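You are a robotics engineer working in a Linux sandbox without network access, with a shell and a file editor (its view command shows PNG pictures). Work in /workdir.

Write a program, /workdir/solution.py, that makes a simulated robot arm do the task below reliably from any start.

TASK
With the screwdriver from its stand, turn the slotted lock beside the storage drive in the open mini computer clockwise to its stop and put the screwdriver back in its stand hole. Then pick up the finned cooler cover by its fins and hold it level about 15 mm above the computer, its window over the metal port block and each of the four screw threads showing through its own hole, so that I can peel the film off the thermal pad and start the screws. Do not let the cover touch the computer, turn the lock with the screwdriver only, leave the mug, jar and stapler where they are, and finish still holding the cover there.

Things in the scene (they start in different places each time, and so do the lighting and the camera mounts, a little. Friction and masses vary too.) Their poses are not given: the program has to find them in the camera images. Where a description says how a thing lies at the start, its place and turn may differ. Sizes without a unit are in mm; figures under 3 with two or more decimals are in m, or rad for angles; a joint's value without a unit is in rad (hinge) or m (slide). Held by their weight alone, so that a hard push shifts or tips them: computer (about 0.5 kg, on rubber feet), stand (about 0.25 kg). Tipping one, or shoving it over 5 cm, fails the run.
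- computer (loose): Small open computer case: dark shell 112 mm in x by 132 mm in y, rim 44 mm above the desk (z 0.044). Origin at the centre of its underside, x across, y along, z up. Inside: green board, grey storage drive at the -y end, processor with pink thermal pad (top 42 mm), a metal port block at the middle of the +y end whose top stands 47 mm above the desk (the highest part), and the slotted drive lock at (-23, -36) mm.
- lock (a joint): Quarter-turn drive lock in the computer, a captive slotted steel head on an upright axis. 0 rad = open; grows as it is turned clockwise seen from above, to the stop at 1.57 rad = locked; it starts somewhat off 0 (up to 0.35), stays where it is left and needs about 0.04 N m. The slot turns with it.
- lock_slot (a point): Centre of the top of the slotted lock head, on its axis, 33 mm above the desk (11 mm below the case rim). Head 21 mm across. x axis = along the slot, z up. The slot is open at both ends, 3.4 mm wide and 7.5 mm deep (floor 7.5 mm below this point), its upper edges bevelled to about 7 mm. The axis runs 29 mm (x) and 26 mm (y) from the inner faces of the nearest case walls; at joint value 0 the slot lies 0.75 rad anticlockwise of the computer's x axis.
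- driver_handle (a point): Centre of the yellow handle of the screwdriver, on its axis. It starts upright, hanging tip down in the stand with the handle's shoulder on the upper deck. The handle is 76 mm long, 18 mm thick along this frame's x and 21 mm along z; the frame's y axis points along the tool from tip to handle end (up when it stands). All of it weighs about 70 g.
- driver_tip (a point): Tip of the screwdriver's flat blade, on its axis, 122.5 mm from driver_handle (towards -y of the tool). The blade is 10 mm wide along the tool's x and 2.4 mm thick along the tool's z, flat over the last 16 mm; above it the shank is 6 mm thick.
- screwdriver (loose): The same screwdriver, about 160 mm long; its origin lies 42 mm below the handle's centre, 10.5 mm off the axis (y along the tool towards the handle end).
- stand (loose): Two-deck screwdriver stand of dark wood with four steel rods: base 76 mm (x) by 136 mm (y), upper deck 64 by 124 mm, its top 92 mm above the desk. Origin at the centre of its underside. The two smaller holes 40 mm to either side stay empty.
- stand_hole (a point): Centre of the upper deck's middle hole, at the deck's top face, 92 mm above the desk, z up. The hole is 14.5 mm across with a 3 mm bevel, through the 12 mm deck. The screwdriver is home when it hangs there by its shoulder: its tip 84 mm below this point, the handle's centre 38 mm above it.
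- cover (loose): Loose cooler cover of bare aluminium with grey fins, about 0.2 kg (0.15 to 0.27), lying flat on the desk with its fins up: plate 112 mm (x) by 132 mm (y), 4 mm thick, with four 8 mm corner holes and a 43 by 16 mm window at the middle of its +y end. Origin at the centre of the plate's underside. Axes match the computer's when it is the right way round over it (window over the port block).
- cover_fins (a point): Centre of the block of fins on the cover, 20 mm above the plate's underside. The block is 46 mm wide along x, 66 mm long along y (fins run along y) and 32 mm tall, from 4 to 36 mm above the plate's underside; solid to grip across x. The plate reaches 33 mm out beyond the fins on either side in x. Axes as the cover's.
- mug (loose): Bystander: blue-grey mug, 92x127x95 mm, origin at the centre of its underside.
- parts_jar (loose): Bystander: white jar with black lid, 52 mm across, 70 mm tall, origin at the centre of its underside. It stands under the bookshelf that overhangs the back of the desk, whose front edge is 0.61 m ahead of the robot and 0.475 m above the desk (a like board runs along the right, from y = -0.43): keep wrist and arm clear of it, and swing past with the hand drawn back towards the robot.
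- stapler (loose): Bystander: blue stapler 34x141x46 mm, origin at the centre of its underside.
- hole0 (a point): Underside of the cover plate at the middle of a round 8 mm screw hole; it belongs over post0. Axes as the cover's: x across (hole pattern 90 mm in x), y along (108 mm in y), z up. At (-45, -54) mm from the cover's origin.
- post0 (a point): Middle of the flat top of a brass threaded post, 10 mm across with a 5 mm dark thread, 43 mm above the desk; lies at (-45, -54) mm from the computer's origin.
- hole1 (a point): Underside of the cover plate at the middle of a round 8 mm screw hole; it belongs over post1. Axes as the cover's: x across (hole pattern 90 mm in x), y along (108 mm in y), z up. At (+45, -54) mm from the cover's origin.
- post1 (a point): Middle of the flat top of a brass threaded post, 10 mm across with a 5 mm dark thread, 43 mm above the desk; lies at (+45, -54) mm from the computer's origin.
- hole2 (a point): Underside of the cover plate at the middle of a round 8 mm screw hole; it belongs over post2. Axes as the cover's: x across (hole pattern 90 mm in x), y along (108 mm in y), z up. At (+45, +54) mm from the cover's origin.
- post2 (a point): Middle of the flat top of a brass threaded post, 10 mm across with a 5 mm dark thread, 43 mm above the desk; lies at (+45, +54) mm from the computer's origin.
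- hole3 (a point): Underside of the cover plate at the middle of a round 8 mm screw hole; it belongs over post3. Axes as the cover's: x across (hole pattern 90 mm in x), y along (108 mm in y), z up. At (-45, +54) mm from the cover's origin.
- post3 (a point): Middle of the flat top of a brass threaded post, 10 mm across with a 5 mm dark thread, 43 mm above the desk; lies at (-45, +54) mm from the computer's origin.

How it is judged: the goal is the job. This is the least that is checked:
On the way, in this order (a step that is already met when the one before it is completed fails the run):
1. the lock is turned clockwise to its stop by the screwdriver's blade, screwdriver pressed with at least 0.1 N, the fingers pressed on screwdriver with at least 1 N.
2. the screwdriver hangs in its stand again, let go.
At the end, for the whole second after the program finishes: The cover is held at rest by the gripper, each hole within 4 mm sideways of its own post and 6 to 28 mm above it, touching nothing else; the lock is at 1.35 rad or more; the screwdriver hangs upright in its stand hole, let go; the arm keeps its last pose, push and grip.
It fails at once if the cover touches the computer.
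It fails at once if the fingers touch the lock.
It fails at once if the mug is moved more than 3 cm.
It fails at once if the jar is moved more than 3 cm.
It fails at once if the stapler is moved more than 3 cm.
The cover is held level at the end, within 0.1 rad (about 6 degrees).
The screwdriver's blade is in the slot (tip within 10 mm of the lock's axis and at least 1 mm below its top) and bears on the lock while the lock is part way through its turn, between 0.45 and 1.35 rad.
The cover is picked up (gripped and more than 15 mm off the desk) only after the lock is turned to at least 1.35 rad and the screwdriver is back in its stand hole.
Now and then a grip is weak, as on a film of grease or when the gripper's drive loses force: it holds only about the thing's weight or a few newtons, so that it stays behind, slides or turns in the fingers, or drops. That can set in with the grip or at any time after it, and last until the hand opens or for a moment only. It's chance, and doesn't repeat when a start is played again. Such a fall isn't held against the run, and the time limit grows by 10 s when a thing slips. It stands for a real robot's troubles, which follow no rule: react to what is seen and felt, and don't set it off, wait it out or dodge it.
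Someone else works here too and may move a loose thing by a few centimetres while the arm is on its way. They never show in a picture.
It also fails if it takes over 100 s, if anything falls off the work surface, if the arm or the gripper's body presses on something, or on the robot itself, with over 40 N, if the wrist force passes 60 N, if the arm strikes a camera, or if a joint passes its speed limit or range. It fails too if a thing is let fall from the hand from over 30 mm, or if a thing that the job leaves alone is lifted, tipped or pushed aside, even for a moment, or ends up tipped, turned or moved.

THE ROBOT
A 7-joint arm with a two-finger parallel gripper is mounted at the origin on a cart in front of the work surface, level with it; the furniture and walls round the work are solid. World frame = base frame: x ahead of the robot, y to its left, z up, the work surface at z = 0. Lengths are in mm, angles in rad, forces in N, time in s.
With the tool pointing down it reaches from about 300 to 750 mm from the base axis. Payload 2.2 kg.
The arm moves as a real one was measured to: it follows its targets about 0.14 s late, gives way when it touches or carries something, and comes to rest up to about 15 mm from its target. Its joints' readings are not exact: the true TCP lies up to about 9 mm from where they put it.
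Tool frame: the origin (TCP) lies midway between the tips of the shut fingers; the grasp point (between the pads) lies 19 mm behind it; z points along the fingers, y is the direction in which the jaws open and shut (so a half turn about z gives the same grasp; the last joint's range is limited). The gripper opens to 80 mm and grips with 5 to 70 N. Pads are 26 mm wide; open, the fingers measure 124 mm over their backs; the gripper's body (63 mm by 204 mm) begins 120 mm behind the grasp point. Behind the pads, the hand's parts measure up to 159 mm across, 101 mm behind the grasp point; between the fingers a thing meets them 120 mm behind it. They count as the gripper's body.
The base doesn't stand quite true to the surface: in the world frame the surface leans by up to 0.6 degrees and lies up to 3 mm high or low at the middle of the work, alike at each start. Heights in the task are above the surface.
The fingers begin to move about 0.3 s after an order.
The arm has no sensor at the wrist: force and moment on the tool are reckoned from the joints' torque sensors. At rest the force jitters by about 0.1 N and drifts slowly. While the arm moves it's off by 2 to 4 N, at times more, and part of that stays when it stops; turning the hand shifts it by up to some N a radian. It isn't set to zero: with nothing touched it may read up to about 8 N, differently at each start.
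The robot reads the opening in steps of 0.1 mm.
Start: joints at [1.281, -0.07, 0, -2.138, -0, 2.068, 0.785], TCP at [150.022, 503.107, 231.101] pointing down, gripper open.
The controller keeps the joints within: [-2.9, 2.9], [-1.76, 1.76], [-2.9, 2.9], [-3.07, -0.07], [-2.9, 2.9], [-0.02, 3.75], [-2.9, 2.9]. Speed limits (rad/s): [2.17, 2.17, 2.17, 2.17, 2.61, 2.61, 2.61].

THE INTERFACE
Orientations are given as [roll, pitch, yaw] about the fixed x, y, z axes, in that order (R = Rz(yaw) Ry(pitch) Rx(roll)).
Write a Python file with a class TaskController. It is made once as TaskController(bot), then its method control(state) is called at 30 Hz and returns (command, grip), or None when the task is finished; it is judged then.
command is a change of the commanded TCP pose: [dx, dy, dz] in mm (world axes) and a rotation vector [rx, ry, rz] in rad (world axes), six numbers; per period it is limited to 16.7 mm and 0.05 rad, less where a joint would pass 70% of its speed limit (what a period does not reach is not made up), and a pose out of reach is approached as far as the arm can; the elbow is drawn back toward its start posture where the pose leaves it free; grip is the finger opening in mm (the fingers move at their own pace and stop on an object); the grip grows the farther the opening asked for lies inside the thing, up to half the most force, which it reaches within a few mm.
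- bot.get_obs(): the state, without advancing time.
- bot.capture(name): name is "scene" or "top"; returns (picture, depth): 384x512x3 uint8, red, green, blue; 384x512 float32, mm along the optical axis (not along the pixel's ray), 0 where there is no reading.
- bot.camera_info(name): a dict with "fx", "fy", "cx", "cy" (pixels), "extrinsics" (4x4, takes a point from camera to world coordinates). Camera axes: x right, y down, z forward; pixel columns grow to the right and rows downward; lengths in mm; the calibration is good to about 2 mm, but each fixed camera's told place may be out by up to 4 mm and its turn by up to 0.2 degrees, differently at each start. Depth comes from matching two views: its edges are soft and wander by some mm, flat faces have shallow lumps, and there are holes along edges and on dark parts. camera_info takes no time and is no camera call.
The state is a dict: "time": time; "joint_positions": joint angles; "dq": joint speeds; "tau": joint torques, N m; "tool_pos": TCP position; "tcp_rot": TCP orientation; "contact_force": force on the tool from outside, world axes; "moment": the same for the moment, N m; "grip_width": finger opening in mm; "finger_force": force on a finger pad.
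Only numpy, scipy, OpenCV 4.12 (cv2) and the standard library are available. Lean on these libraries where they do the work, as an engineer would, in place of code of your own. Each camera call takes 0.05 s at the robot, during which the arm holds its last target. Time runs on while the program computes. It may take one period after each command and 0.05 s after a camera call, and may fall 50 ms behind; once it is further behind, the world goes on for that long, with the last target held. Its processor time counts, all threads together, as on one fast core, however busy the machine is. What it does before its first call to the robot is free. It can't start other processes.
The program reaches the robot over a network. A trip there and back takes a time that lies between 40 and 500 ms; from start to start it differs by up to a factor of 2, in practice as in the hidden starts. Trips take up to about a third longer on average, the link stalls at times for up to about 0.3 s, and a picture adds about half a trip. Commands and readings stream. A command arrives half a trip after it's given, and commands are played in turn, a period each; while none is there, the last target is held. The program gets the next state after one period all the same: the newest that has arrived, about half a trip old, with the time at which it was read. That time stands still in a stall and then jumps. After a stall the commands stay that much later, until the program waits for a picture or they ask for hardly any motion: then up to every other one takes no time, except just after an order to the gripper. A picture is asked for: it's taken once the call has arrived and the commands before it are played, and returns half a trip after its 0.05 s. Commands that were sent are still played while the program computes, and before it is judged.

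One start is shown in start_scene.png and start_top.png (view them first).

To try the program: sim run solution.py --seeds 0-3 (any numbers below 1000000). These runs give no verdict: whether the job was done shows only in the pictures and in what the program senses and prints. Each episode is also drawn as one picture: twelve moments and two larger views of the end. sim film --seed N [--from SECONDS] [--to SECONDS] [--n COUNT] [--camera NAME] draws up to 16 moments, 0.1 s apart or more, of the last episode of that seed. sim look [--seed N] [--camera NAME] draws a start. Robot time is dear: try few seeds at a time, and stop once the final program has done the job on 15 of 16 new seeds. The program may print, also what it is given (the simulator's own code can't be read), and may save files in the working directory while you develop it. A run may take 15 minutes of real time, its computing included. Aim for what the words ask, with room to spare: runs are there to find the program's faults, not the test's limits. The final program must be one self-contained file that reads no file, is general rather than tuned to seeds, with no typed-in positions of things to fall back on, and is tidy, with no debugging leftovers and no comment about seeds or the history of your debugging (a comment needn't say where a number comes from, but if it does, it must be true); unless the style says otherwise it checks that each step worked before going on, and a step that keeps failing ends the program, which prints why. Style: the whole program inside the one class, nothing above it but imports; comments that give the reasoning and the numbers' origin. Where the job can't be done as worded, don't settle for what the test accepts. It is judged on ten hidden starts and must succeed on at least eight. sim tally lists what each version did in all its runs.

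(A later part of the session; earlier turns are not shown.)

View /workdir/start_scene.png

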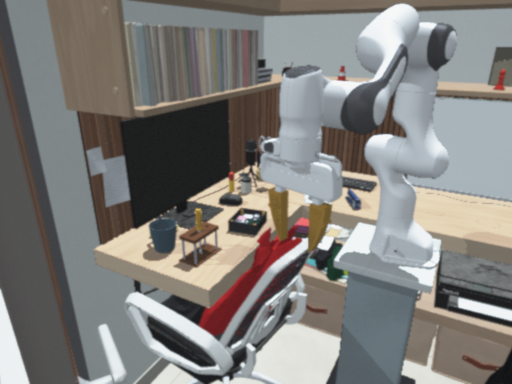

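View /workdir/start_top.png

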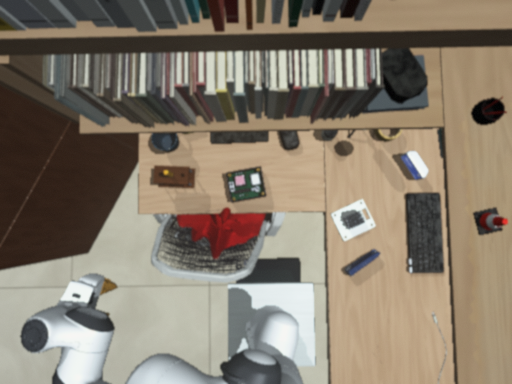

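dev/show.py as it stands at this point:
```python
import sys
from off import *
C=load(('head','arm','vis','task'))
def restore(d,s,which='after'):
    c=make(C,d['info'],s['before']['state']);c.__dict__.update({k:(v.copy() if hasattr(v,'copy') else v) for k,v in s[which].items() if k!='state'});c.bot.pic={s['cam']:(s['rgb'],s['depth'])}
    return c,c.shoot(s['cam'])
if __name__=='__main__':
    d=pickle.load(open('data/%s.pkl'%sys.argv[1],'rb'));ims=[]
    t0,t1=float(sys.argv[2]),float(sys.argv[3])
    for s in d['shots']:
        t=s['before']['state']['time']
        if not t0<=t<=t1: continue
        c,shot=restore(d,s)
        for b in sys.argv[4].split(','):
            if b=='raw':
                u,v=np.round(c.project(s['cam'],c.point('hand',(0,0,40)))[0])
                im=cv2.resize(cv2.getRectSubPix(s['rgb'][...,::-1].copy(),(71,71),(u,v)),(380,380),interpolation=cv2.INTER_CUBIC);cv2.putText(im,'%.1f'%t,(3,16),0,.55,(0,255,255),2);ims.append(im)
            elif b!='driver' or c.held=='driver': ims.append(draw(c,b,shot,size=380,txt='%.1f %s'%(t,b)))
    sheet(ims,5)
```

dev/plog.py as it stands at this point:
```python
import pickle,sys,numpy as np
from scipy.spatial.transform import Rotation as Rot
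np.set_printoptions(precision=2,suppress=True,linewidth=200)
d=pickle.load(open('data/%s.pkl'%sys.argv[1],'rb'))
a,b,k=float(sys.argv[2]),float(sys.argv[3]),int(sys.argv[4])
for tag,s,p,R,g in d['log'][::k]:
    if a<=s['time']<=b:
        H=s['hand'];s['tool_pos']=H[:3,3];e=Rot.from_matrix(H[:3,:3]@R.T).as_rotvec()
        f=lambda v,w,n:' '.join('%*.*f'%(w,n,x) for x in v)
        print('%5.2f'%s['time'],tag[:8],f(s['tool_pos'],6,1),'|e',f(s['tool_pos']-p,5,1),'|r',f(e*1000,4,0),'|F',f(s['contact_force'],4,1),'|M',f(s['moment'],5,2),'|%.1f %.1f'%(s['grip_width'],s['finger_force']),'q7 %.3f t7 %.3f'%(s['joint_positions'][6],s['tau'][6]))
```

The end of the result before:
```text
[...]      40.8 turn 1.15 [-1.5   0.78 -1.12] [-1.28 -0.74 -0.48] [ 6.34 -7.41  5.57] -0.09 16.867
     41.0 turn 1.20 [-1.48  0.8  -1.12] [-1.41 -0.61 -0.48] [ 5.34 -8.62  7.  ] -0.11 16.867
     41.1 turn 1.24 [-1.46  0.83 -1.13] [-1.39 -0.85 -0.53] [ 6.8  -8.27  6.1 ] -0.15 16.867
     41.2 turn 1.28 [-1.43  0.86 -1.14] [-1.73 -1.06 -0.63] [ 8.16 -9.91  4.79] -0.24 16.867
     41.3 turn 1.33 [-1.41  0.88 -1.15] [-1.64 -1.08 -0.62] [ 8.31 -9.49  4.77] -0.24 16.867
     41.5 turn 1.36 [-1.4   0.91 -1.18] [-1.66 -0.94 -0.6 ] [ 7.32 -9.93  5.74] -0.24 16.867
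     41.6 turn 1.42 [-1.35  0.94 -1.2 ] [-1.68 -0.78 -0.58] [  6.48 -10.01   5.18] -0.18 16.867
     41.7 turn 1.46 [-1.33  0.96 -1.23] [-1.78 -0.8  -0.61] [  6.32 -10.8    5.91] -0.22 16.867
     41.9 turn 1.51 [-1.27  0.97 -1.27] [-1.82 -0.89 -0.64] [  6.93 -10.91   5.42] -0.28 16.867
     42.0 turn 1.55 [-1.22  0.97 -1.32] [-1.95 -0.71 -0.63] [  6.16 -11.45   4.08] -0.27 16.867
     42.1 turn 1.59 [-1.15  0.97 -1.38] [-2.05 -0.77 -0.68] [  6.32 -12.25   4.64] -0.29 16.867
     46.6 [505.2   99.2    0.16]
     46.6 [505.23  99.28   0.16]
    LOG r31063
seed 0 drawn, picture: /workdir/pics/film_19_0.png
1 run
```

```bash
cd /workdir; python3 dev/show.py r31063 4 100 raw; python3 dev/plog.py r31063 5.5 8 2 | cut -c1-150;python3 dev/plog.py r31063 16.5 19.5 2 | cut -c1-150; python3 dev/plog.py r31063 33 37.3 4
```

View /workdir/pics/a.png

```text
 5.53 free  510.7  348.6  101.4 |e  -0.7  -1.1  -3.3 |r   -3    4   -4 |F  1.0  0.5 -3.0 |M  0.02 -0.25 -0.05 |50.0 0.0 q7 0.026 t7 0.217
 5.61 free  510.7  348.5  100.5 |e  -0.7  -1.1  -4.2 |r   -3    4   -4 |F  0.5  1.8 -1.9 |M  0.24 -0.14 -0.08 |50.0 0.0 q7 0.026 t7 0.199
 5.66 free  511.0  348.7  100.6 |e  -0.4  -0.9  -4.1 |r   -2    3   -4 |F  0.4  1.1 -2.4 |M  0.13 -0.15 -0.06 |50.0 0.0 q7 0.026 t7 0.218
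 5.74 free  511.3  349.0  101.1 |e  -0.1  -0.7  -3.7 |r   -2    2   -4 |F  1.1  0.9 -2.2 |M  0.08 -0.24 -0.06 |50.0 0.0 q7 0.026 t7 0.206
 5.81 free  511.6  349.3  102.0 |e   0.2  -0.4  -2.7 |r   -0    0   -4 |F  0.0  2.5 -3.3 |M  0.32 -0.12 -0.10 |50.0 0.0 q7 0.026 t7 0.170
 5.87 free  511.8  349.7  103.2 |e   0.4   0.1  -1.6 |r    1   -1   -4 |F  1.4  2.2 -2.3 |M  0.30 -0.33 -0.12 |50.0 0.0 q7 0.026 t7 0.180
 5.95 free  512.0  350.3  105.0 |e   0.6   0.7   0.2 |r    3   -2   -3 |F  1.2  0.5 -3.3 |M -0.00 -0.32 -0.05 |50.0 0.0 q7 0.026 t7 0.287
 6.02 free  512.2  350.8  106.2 |e   0.8   1.1   1.5 |r    4   -2   -3 |F  0.3  2.2 -2.9 |M  0.28 -0.17 -0.10 |50.0 0.0 q7 0.026 t7 0.270
 6.08 free  512.4  351.0  107.0 |e   1.0   1.4   2.3 |r    4   -2   -2 |F  0.4  2.7 -3.4 |M  0.36 -0.21 -0.13 |50.0 0.0 q7 0.026 t7 0.239
 6.14 free  512.5  351.1  107.5 |e   1.1   1.5   2.8 |r    5   -2   -2 |F  0.6  2.5 -3.7 |M  0.29 -0.24 -0.11 |50.0 0.0 q7 0.026 t7 0.229
 6.20 free  512.5  351.0  107.5 |e   1.1   1.4   2.8 |r    4   -2   -1 |F  1.2  2.3 -3.8 |M  0.29 -0.35 -0.12 |50.0 0.0 q7 0.026 t7 0.183
 6.28 free  512.0  350.5  107.3 |e   0.6   0.9   2.5 |r    3   -0   -1 |F  1.0  2.3 -3.9 |M  0.26 -0.32 -0.13 |50.0 0.0 q7 0.026 t7 0.320
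 6.35 free  511.5  350.0  106.6 |e   0.1   0.4   1.8 |r    2    1   -0 |F  1.4  2.7 -2.8 |M  0.37 -0.34 -0.15 |50.0 0.0 q7 0.026 t7 0.239
 6.41 free  511.0  349.5  105.9 |e  -0.4  -0.1   1.1 |r    1    2   -0 |F  1.2  1.4 -2.2 |M  0.17 -0.28 -0.10 |50.0 0.0 q7 0.027 t7 0.336
 6.46 free  510.8  349.2  105.3 |e  -0.6  -0.4   0.6 |r    0    2   -0 |F  0.6  2.0 -1.8 |M  0.28 -0.17 -0.11 |50.0 0.0 q7 0.027 t7 0.315
 6.55 free  510.7  349.0  104.5 |e  -0.7  -0.6  -0.2 |r   -0    2    0 |F  0.2  1.7 -1.8 |M  0.23 -0.11 -0.08 |50.0 0.0 q7 0.028 t7 0.298
 6.60 free  510.7  348.9  104.2 |e  -0.7  -0.7  -0.5 |r   -0    2    0 |F  0.4  1.7 -1.7 |M  0.24 -0.12 -0.09 |50.0 0.0 q7 0.028 t7 0.346
 6.68 free  510.8  348.9  104.0 |e  -0.7  -0.7  -0.7 |r   -0    2    0 |F  0.2  2.5 -1.8 |M  0.37 -0.10 -0.11 |50.0 0.0 q7 0.029 t7 0.275
 6.72 free  510.8  349.0  104.0 |e  -0.6  -0.7  -0.7 |r   -0    2    0 |F  0.3  2.6 -2.0 |M  0.38 -0.13 -0.13 |50.0 0.0 q7 0.029 t7 0.274
 6.81 free  511.2  349.3  104.1 |e  -0.2  -0.3  -0.6 |r    0    1    0 |F -0.9  2.4 -2.3 |M  0.36  0.08 -0.09 |50.0 0.0 q7 0.030 t7 0.295
 6.88 free  511.6  349.7  104.3 |e   0.2   0.0  -0.4 |r    1   -1    0 |F -0.1  3.1 -2.5 |M  0.46 -0.07 -0.12 |50.0 0.0 q7 0.030 t7 0.221
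 6.95 free  511.9  349.9  104.5 |e   0.5   0.3  -0.2 |r    2   -2    0 |F -0.7  2.5 -1.7 |M  0.36  0.07 -0.09 |49.6 0.0 q7 0.031 t7 0.346
 7.00 free  512.1  350.0  104.7 |e   0.7   0.4  -0.0 |r    2   -2    0 |F -0.9  2.5 -2.4 |M  0.35  0.08 -0.09 |46.7 0.0 q7 0.031 t7 0.313
 7.05 free  512.2  350.2  104.8 |e   0.8   0.5   0.1 |r    2   -2    0 |F -0.9  1.9 -2.5 |M  0.26  0.06 -0.06 |42.3 0.0 q7 0.031 t7 0.323
 7.14 free  512.1  350.2  105.0 |e   0.7   0.6   0.2 |r    2   -2    0 |F -1.0  2.7 -2.1 |M  0.39  0.09 -0.09 |33.4 0.0 q7 0.032 t7 0.262
 7.20 free  512.1  350.1  105.1 |e   0.7   0.5   0.3 |r    2   -1    0 |F -0.4  3.0 -2.2 |M  0.42  0.00 -0.11 |27.7 0.0 q7 0.032 t7 0.318
 7.28 free  512.1  350.1  105.2 |e   0.7   0.5   0.4 |r    2   -1    0 |F  0.2  2.8 -3.1 |M  0.39 -0.12 -0.11 |21.7 35.0 q7 0.033 t7 0.279
 7.35 free  512.0  350.1  105.1 |e   0.6   0.4   0.4 |r    1   -1    0 |F  0.0  2.1 -2.7 |M  0.28 -0.11 -0.07 |21.7 35.0 q7 0.033 t7 0.317
 7.39 free  512.0  350.1  105.1 |e   0.6   0.4   0.4 |r    1   -1    0 |F  0.0  2.1 -2.5 |M  0.28 -0.12 -0.08 |21.7 35.0 q7 0.033 t7 0.284
 7.48 free  511.9  349.9  105.1 |e   0.5   0.3   0.4 |r    1   -0   -0 |F  0.7  1.9 -2.7 |M  0.24 -0.25 -0.09 |21.7 35.0 q7 0.034 t7 0.348
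 7.53 free  511.7  349.7  105.1 |e   0.3   0.1   0.4 |r    1    0   -0 |F  1.3  2.6 -2.4 |M  0.38 -0.35 -0.13 |21.7 35.0 q7 0.034 t7 0.258
 7.61 free  511.5  349.5  105.1 |e   0.1  -0.1   0.4 |r    0    1   -0 |F  1.3  3.0 -2.6 |M  0.43 -0.34 -0.15 |21.7 35.0 q7 0.035 t7 0.210
 7.68 free  511.5  349.4  105.2 |e   0.1  -0.2   0.4 |r   -0    1   -0 |F  1.5  3.1 -2.7 |M  0.47 -0.38 -0.17 |21.7 35.0 q7 0.035 t7 0.237
 7.75 free  511.5  349.4  105.1 |e   0.1  -0.2   0.4 |r   -0    1   -1 |F  1.7  3.3 -2.9 |M  0.49 -0.42 -0.18 |21.7 35.0 q7 0.035 t7 0.281
 7.81 free  511.7  349.4  105.2 |e   0.3  -0.2   0.4 |r   -0    1   -1 |F  1.8  3.3 -2.9 |M  0.50 -0.43 -0.18 |21.7 35.0 q7 0.036 t7 0.202
16.50 free  515.2  344.4  104.9 |e   3.8  -5.3   0.1 |r   -3   -3   -3 |F -2.1  2.9 -2.6 |M  0.45  0.24 -0.11 |40.0 0.0 q7 -0.217 t7 0.276
16.57 free  514.9  344.7  104.9 |e   3.5  -4.9   0.1 |r   -3   -3   -3 |F -1.8  2.9 -2.6 |M  0.44  0.20 -0.11 |40.0 0.0 q7 -0.216 t7 0.268
16.63 free  514.7  345.0  104.8 |e   3.3  -4.6   0.1 |r   -3   -3   -4 |F -2.5  3.2 -2.8 |M  0.50  0.31 -0.12 |40.0 0.0 q7 -0.215 t7 0.265
16.68 free  514.5  345.3  104.8 |e   3.1  -4.3   0.1 |r   -3   -3   -4 |F -2.5  2.8 -2.9 |M  0.41  0.29 -0.10 |40.0 0.0 q7 -0.215 t7 0.322
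16.77 free  514.3  345.7  104.8 |e   2.8  -3.9   0.1 |r   -3   -2   -4 |F -2.4  2.7 -3.5 |M  0.40  0.26 -0.10 |40.0 0.0 q7 -0.214 t7 0.303
16.82 free  514.1  346.0  104.8 |e   2.7  -3.7   0.1 |r   -3   -2   -4 |F -1.8  2.4 -3.5 |M  0.33  0.14 -0.08 |40.0 0.0 q7 -0.213 t7 0.275
16.90 free  513.8  346.3  104.8 |e   2.4  -3.3   0.1 |r   -2   -2   -3 |F -1.0  1.5 -2.8 |M  0.20  0.04 -0.05 |40.0 0.0 q7 -0.213 t7 0.334
16.97 free  513.6  346.7  104.8 |e   2.2  -2.9   0.1 |r   -2   -2   -3 |F -1.7  0.8 -3.3 |M  0.07  0.15 -0.01 |40.0 0.0 q7 -0.212 t7 0.310
17.03 free  513.3  347.0  104.8 |e   1.9  -2.6   0.1 |r   -2   -2   -3 |F -1.5  1.0 -1.9 |M  0.13  0.16 -0.04 |40.0 0.0 q7 -0.212 t7 0.365
17.08 free  513.2  347.3  104.8 |e   1.8  -2.4   0.1 |r   -2   -2   -3 |F -1.4  1.6 -1.3 |M  0.24  0.18 -0.06 |40.0 0.0 q7 -0.212 t7 0.332
17.17 free  512.9  347.7  104.8 |e   1.5  -2.0   0.0 |r   -2   -2   -3 |F -1.6  1.3 -2.1 |M  0.18  0.18 -0.04 |40.0 0.0 q7 -0.211 t7 0.362
17.23 free  512.7  348.0  104.8 |e   1.3  -1.7   0.0 |r   -2   -2   -3 |F -1.7  1.1 -2.0 |M  0.14  0.19 -0.03 |40.0 0.0 q7 -0.211 t7 0.414
17.29 free  512.5  348.2  104.8 |e   1.1  -1.4   0.0 |r   -2   -1   -2 |F -1.3  0.7 -2.7 |M  0.08  0.09 -0.02 |40.0 0.0 q7 -0.211 t7 0.354
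17.36 free  512.3  348.5  104.8 |e   0.9  -1.2   0.0 |r   -1   -1   -2 |F -1.6  0.4 -2.6 |M  0.02  0.14  0.01 |40.0 0.0 q7 -0.211 t7 0.377
17.43 free  512.2  348.7  104.8 |e   0.7  -0.9   0.0 |r   -1   -1   -2 |F -1.6 -0.3 -2.6 |M -0.11  0.15  0.04 |40.0 0.0 q7 -0.210 t7 0.373
17.50 free  512.0  349.0  104.8 |e   0.6  -0.7   0.0 |r   -1   -1   -2 |F -2.0 -1.5 -3.3 |M -0.32  0.19  0.09 |40.0 0.0 q7 -0.210 t7 0.493
17.57 free  511.9  349.2  104.8 |e   0.5  -0.4   0.0 |r   -1   -1   -2 |F -2.3 -1.1 -4.2 |M -0.27  0.19  0.10 |40.0 0.0 q7 -0.210 t7 0.470
17.62 free  511.7  349.4  104.7 |e   0.3  -0.3   0.0 |r   -1   -1   -2 |F -2.8 -0.8 -4.6 |M -0.23  0.27  0.08 |40.0 0.0 q7 -0.210 t7 0.466
17.69 free  511.6  349.5  104.7 |e   0.2  -0.1   0.0 |r   -1   -1   -1 |F -3.0 -0.5 -4.3 |M -0.17  0.31  0.06 |40.0 0.0 q7 -0.209 t7 0.457
17.77 free  511.5  349.7  104.7 |e   0.1   0.1   0.0 |r   -1   -1   -1 |F -3.3  0.2 -4.2 |M -0.03  0.36  0.02 |40.0 0.0 q7 -0.209 t7 0.418
17.84 free  511.4  349.9  104.7 |e  -0.0   0.3  -0.0 |r   -0   -1   -1 |F -3.2  0.9 -3.8 |M  0.08  0.37 -0.00 |40.0 0.0 q7 -0.209 t7 0.309
17.88 free  511.3  350.0  104.7 |e  -0.1   0.3  -0.0 |r   -0   -1   -1 |F -3.1  0.8 -4.1 |M  0.07  0.34 -0.00 |40.0 0.0 q7 -0.209 t7 0.164
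17.97 free  511.2  350.1  104.7 |e  -0.2   0.5  -0.0 |r    0   -0   -1 |F -2.3  0.6 -3.4 |M  0.04  0.22 -0.00 |40.0 0.0 q7 -0.209 t7 -0.097
18.04 free  511.0  350.3  104.7 |e  -0.4   0.7  -0.1 |r    1    0   -1 |F -1.3  0.8 -2.7 |M  0.09  0.09 -0.02 |38.4 0.0 q7 -0.209 t7 -0.310
18.08 free  511.0  350.4  104.7 |e  -0.4   0.8  -0.1 |r    1    1   -1 |F -1.5  1.2 -2.6 |M  0.15  0.14 -0.05 |35.2 0.0 q7 -0.209 t7 -0.468
18.15 free  510.9  350.5  104.6 |e  -0.5   0.9  -0.1 |r    2    1   -1 |F -1.3  1.2 -2.7 |M  0.13  0.10 -0.03 |29.2 0.0 q7 -0.209 t7 -0.409
18.23 free  510.9  350.5  104.6 |e  -0.5   0.9  -0.1 |r    2    1   -0 |F -2.6  1.1 -2.8 |M  0.19  0.40 -0.02 |21.0 0.8 q7 -0.210 t7 -0.315
18.30 free  510.9  350.5  104.7 |e  -0.5   0.9  -0.0 |r    2    1   -0 |F -1.3  0.7 -3.4 |M  0.05  0.07 -0.02 |17.0 35.0 q7 -0.210 t7 -0.214
18.35 free  510.9  350.5  104.7 |e  -0.5   0.9  -0.0 |r    2    1   -1 |F -1.7  0.3 -3.6 |M -0.03  0.12  0.01 |17.0 35.0 q7 -0.210 t7 0.064
18.38 free  510.9  350.5  104.7 |e  -0.5   0.8  -0.0 |r    2    1   -1 |F -1.7  0.4 -3.3 |M -0.00  0.13  0.01 |17.0 35.0 q7 -0.210 t7 0.229
18.51 free  510.9  350.5  104.7 |e  -0.5   0.8  -0.0 |r    2    1   -1 |F -1.4  0.3 -2.9 |M -0.02  0.10  0.01 |17.0 35.0 q7 -0.209 t7 0.432
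18.57 free  510.9  350.5  104.7 |e  -0.5   0.8  -0.0 |r    2    1   -2 |F -1.3  0.3 -2.6 |M -0.00  0.09 -0.00 |17.0 35.0 q7 -0.209 t7 0.374
18.64 free  510.9  350.5  104.7 |e  -0.5   0.8  -0.0 |r    2    1   -2 |F -1.4  0.4 -2.9 |M  0.00  0.10 -0.00 |17.0 35.0 q7 -0.209 t7 0.360
18.70 free  510.9  350.5  104.7 |e  -0.5   0.8  -0.0 |r    2    1   -2 |F -1.4  0.4 -3.0 |M  0.01  0.11 -0.00 |17.0 35.0 q7 -0.209 t7 0.438
18.77 free  510.9  350.5  104.7 |e  -0.5   0.8  -0.0 |r    2    1   -2 |F -1.6  0.5 -3.0 |M  0.03  0.14 -0.01 |17.0 35.0 q7 -0.209 t7 0.372
18.82 free  510.9  350.4  104.7 |e  -0.5   0.8  -0.0 |r    3    2   -2 |F -1.6  0.5 -3.0 |M  0.04  0.14 -0.01 |17.0 35.0 q7 -0.209 t7 0.397
19.19 free  510.9  350.4  104.7 |e  -0.5   0.8  -0.0 |r    3    2   -2 |F -1.3  0.3 -2.7 |M -0.01  0.08  0.00 |17.0 35.0 q7 -0.209 t7 0.374
19.26 free  510.9  350.4  104.7 |e  -0.5   0.8  -0.0 |r    3    2   -2 |F -1.1  0.4 -2.7 |M -0.01  0.05 -0.00 |17.0 35.0 q7 -0.209 t7 0.397
19.32 free  510.9  350.4  104.7 |e  -0.5   0.8  -0.0 |r    3    2   -2 |F -1.2  0.4 -2.7 |M -0.02  0.06  0.01 |17.0 35.0 q7 -0.209 t7 0.363
19.40 free  510.9  350.4  104.7 |e  -0.5   0.8  -0.0 |r    3    2   -2 |F -1.3  0.2 -2.7 |M -0.04  0.06  0.01 |17.0 35.0 q7 -0.209 t7 0.441
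19.48 free  510.9  350.4  104.7 |e  -0.5   0.8  -0.0 |r    3    2   -2 |F -1.1  0.3 -2.7 |M -0.02  0.05 -0.01 |17.0 35.0 q7 -0.209 t7 0.349
33.08 free  487.0   61.0  205.3 |e  -0.6   0.1  21.2 |r   -0   -0   -7 |F  4.1 -0.8 -0.4 |M -0.12 -0.66 -0.17 |17.0 35.0 q7 0.210 t7 -0.373
33.23 free  486.5   61.2  199.8 |e  -1.2   0.3  34.5 |r   -0   -2   -5 |F  4.7 -1.4 -1.7 |M -0.30 -0.79 -0.19 |17.0 35.0 q7 0.208 t7 -0.588
33.36 free  486.2   61.3  187.2 |e  -1.4   0.6  38.7 |r    0   -5   -4 |F  7.0 -0.2 -0.6 |M -0.04 -1.15 -0.30 |17.0 35.0 q7 0.204 t7 -0.706
33.49 free  485.8   61.2  167.8 |e  -1.9   0.5  28.5 |r    0   -4   -3 |F  4.6 -1.4 -3.4 |M -0.36 -0.78 -0.18 |17.0 35.0 q7 0.199 t7 -0.612
33.63 free  485.2   60.7  147.8 |e  -2.5   0.0   8.9 |r   -2    0   -3 |F  4.7 -0.1 -4.1 |M -0.13 -0.80 -0.20 |17.0 35.0 q7 0.195 t7 -0.554
33.76 free  484.8   60.3  136.6 |e  -2.9  -0.4  -2.2 |r   -4    5   -3 |F  4.6  0.6 -4.3 |M  0.01 -0.80 -0.22 |17.0 35.0 q7 0.193 t7 -0.577
33.88 free  485.0   60.2  133.7 |e  -2.7  -0.5  -5.1 |r   -4    6   -3 |F  4.9 -1.3 -1.2 |M -0.20 -0.80 -0.19 |17.0 35.0 q7 0.192 t7 -0.595
34.02 free  486.0   60.3  134.2 |e  -1.7  -0.4  -4.6 |r   -4    4   -3 |F  4.4 -1.3 -1.8 |M -0.24 -0.75 -0.18 |17.0 35.0 q7 0.191 t7 -0.519
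34.16 free  488.8   60.8  136.8 |e   1.1   0.1  -2.1 |r   -2   -2   -3 |F  5.7 -0.6 -2.0 |M -0.13 -0.96 -0.24 |17.0 35.0 q7 0.190 t7 -0.647
34.29 free  489.6   61.0  139.5 |e   1.9   0.3   0.6 |r   -1   -4   -2 |F  5.5 -0.6 -2.7 |M -0.18 -0.94 -0.23 |17.0 35.0 q7 0.189 t7 -0.588
34.39 free  489.5   61.0  140.8 |e   1.8   0.4   1.9 |r   -0   -4   -2 |F  6.8 -1.6 -3.9 |M -0.40 -1.19 -0.27 |17.0 35.0 q7 0.188 t7 -0.611
34.57 free  488.3   61.0  141.1 |e   0.6   0.3   2.2 |r    0   -1   -1 |F  5.5 -1.3 -1.4 |M -0.24 -0.92 -0.21 |17.0 35.0 q7 0.186 t7 -0.624
34.70 free  487.6   60.9  140.5 |e  -0.1   0.2   1.7 |r    0    0   -1 |F  5.4  0.1 -0.8 |M  0.02 -0.88 -0.24 |17.0 35.0 q7 0.185 t7 -0.676
34.80 free  487.1   60.8  140.1 |e  -0.6   0.2   1.2 |r   -0    1   -0 |F  5.9 -1.0 -1.4 |M -0.19 -0.98 -0.24 |17.0 35.0 q7 0.185 t7 -0.605
34.96 free  486.3   60.8  139.4 |e  -1.4   0.1   0.5 |r   -1    3   -0 |F  6.4 -0.5 -3.1 |M -0.16 -1.09 -0.28 |17.0 35.0 q7 0.185 t7 -0.627
35.10 free  486.0   60.8  138.8 |e  -1.7   0.2  -0.1 |r   -1    2    0 |F  6.5 -0.2 -3.2 |M -0.14 -1.13 -0.28 |17.0 35.0 q7 0.185 t7 -0.708
35.22 free  486.0   60.8  138.6 |e  -1.8   0.2  -0.3 |r   -1    2    1 |F  5.7 -0.4 -3.7 |M -0.17 -1.00 -0.25 |17.0 35.0 q7 0.184 t7 -0.623
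35.34 free  486.4   60.9  138.7 |e  -1.3   0.2  -0.2 |r   -0    1    1 |F  5.6 -0.6 -3.3 |M -0.19 -0.98 -0.24 |17.0 35.0 q7 0.184 t7 -0.643
35.48 free  488.0   60.9  139.4 |e   0.3   0.3   0.7 |r   -0   -4    1 |F  5.3 -1.7 -3.8 |M -0.42 -0.92 -0.20 |17.0 35.0 q7 0.184 t7 -0.605
35.98 free  488.0   60.9  139.4 |e   0.3   0.2   3.6 |r   -0   -4    1 |F  4.4 -1.9 -2.7 |M -0.40 -0.74 -0.15 |17.0 35.0 q7 0.184 t7 -0.579
36.11 free  487.9   60.9  139.3 |e   0.2   0.3   7.2 |r   -0   -3    1 |F  4.7 -1.6 -2.6 |M -0.35 -0.80 -0.18 |17.0 35.0 q7 0.183 t7 -0.617
36.26 hold  487.3   61.1  136.9 |e  -0.4   0.4   6.1 |r    0   -2    1 |F  5.1 -1.0 -3.0 |M -0.27 -0.89 -0.20 |17.0 35.0 q7 0.182 t7 -0.592
36.38 hold  486.8   61.0  132.9 |e  -0.9   0.3   5.1 |r    0   -0    1 |F  3.7 -1.7 -2.7 |M -0.36 -0.64 -0.13 |17.0 35.0 q7 0.181 t7 -0.488
36.50 hold  486.1   60.8  129.8 |e  -1.6   0.2   5.3 |r   -0    2    1 |F  3.4  0.3  6.4 |M -0.08 -0.28 -0.22 |16.9 35.0 q7 0.181 t7 -0.625
36.66 hold  486.1   60.8  129.8 |e  -1.6   0.1   5.9 |r   -0    2    1 |F  3.5  0.1  7.4 |M -0.07 -0.26 -0.20 |16.9 35.0 q7 0.180 t7 -0.590
36.78 hold  486.2   60.8  129.8 |e  -1.5   0.1   5.9 |r    0    2    1 |F  3.3  0.0  7.3 |M -0.09 -0.22 -0.21 |16.9 35.0 q7 0.180 t7 -0.599
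36.92 hold  486.2   60.8  129.8 |e  -1.5   0.1   5.9 |r    0    2    1 |F  3.6  0.1  7.5 |M -0.08 -0.26 -0.23 |16.9 35.0 q7 0.180 t7 -0.580
37.05 hold  486.2   60.8  129.8 |e  -1.5   0.1   5.9 |r    0    2    1 |F  3.6  0.1  7.3 |M -0.06 -0.25 -0.22 |16.9 35.0 q7 0.180 t7 -0.585
37.19 hold  486.1   60.8  129.8 |e  -1.6   0.1   5.9 |r    0    2    1 |F  3.6  0.0  7.4 |M -0.09 -0.26 -0.22 |16.9 35.0 q7 0.180 t7 -0.579
```

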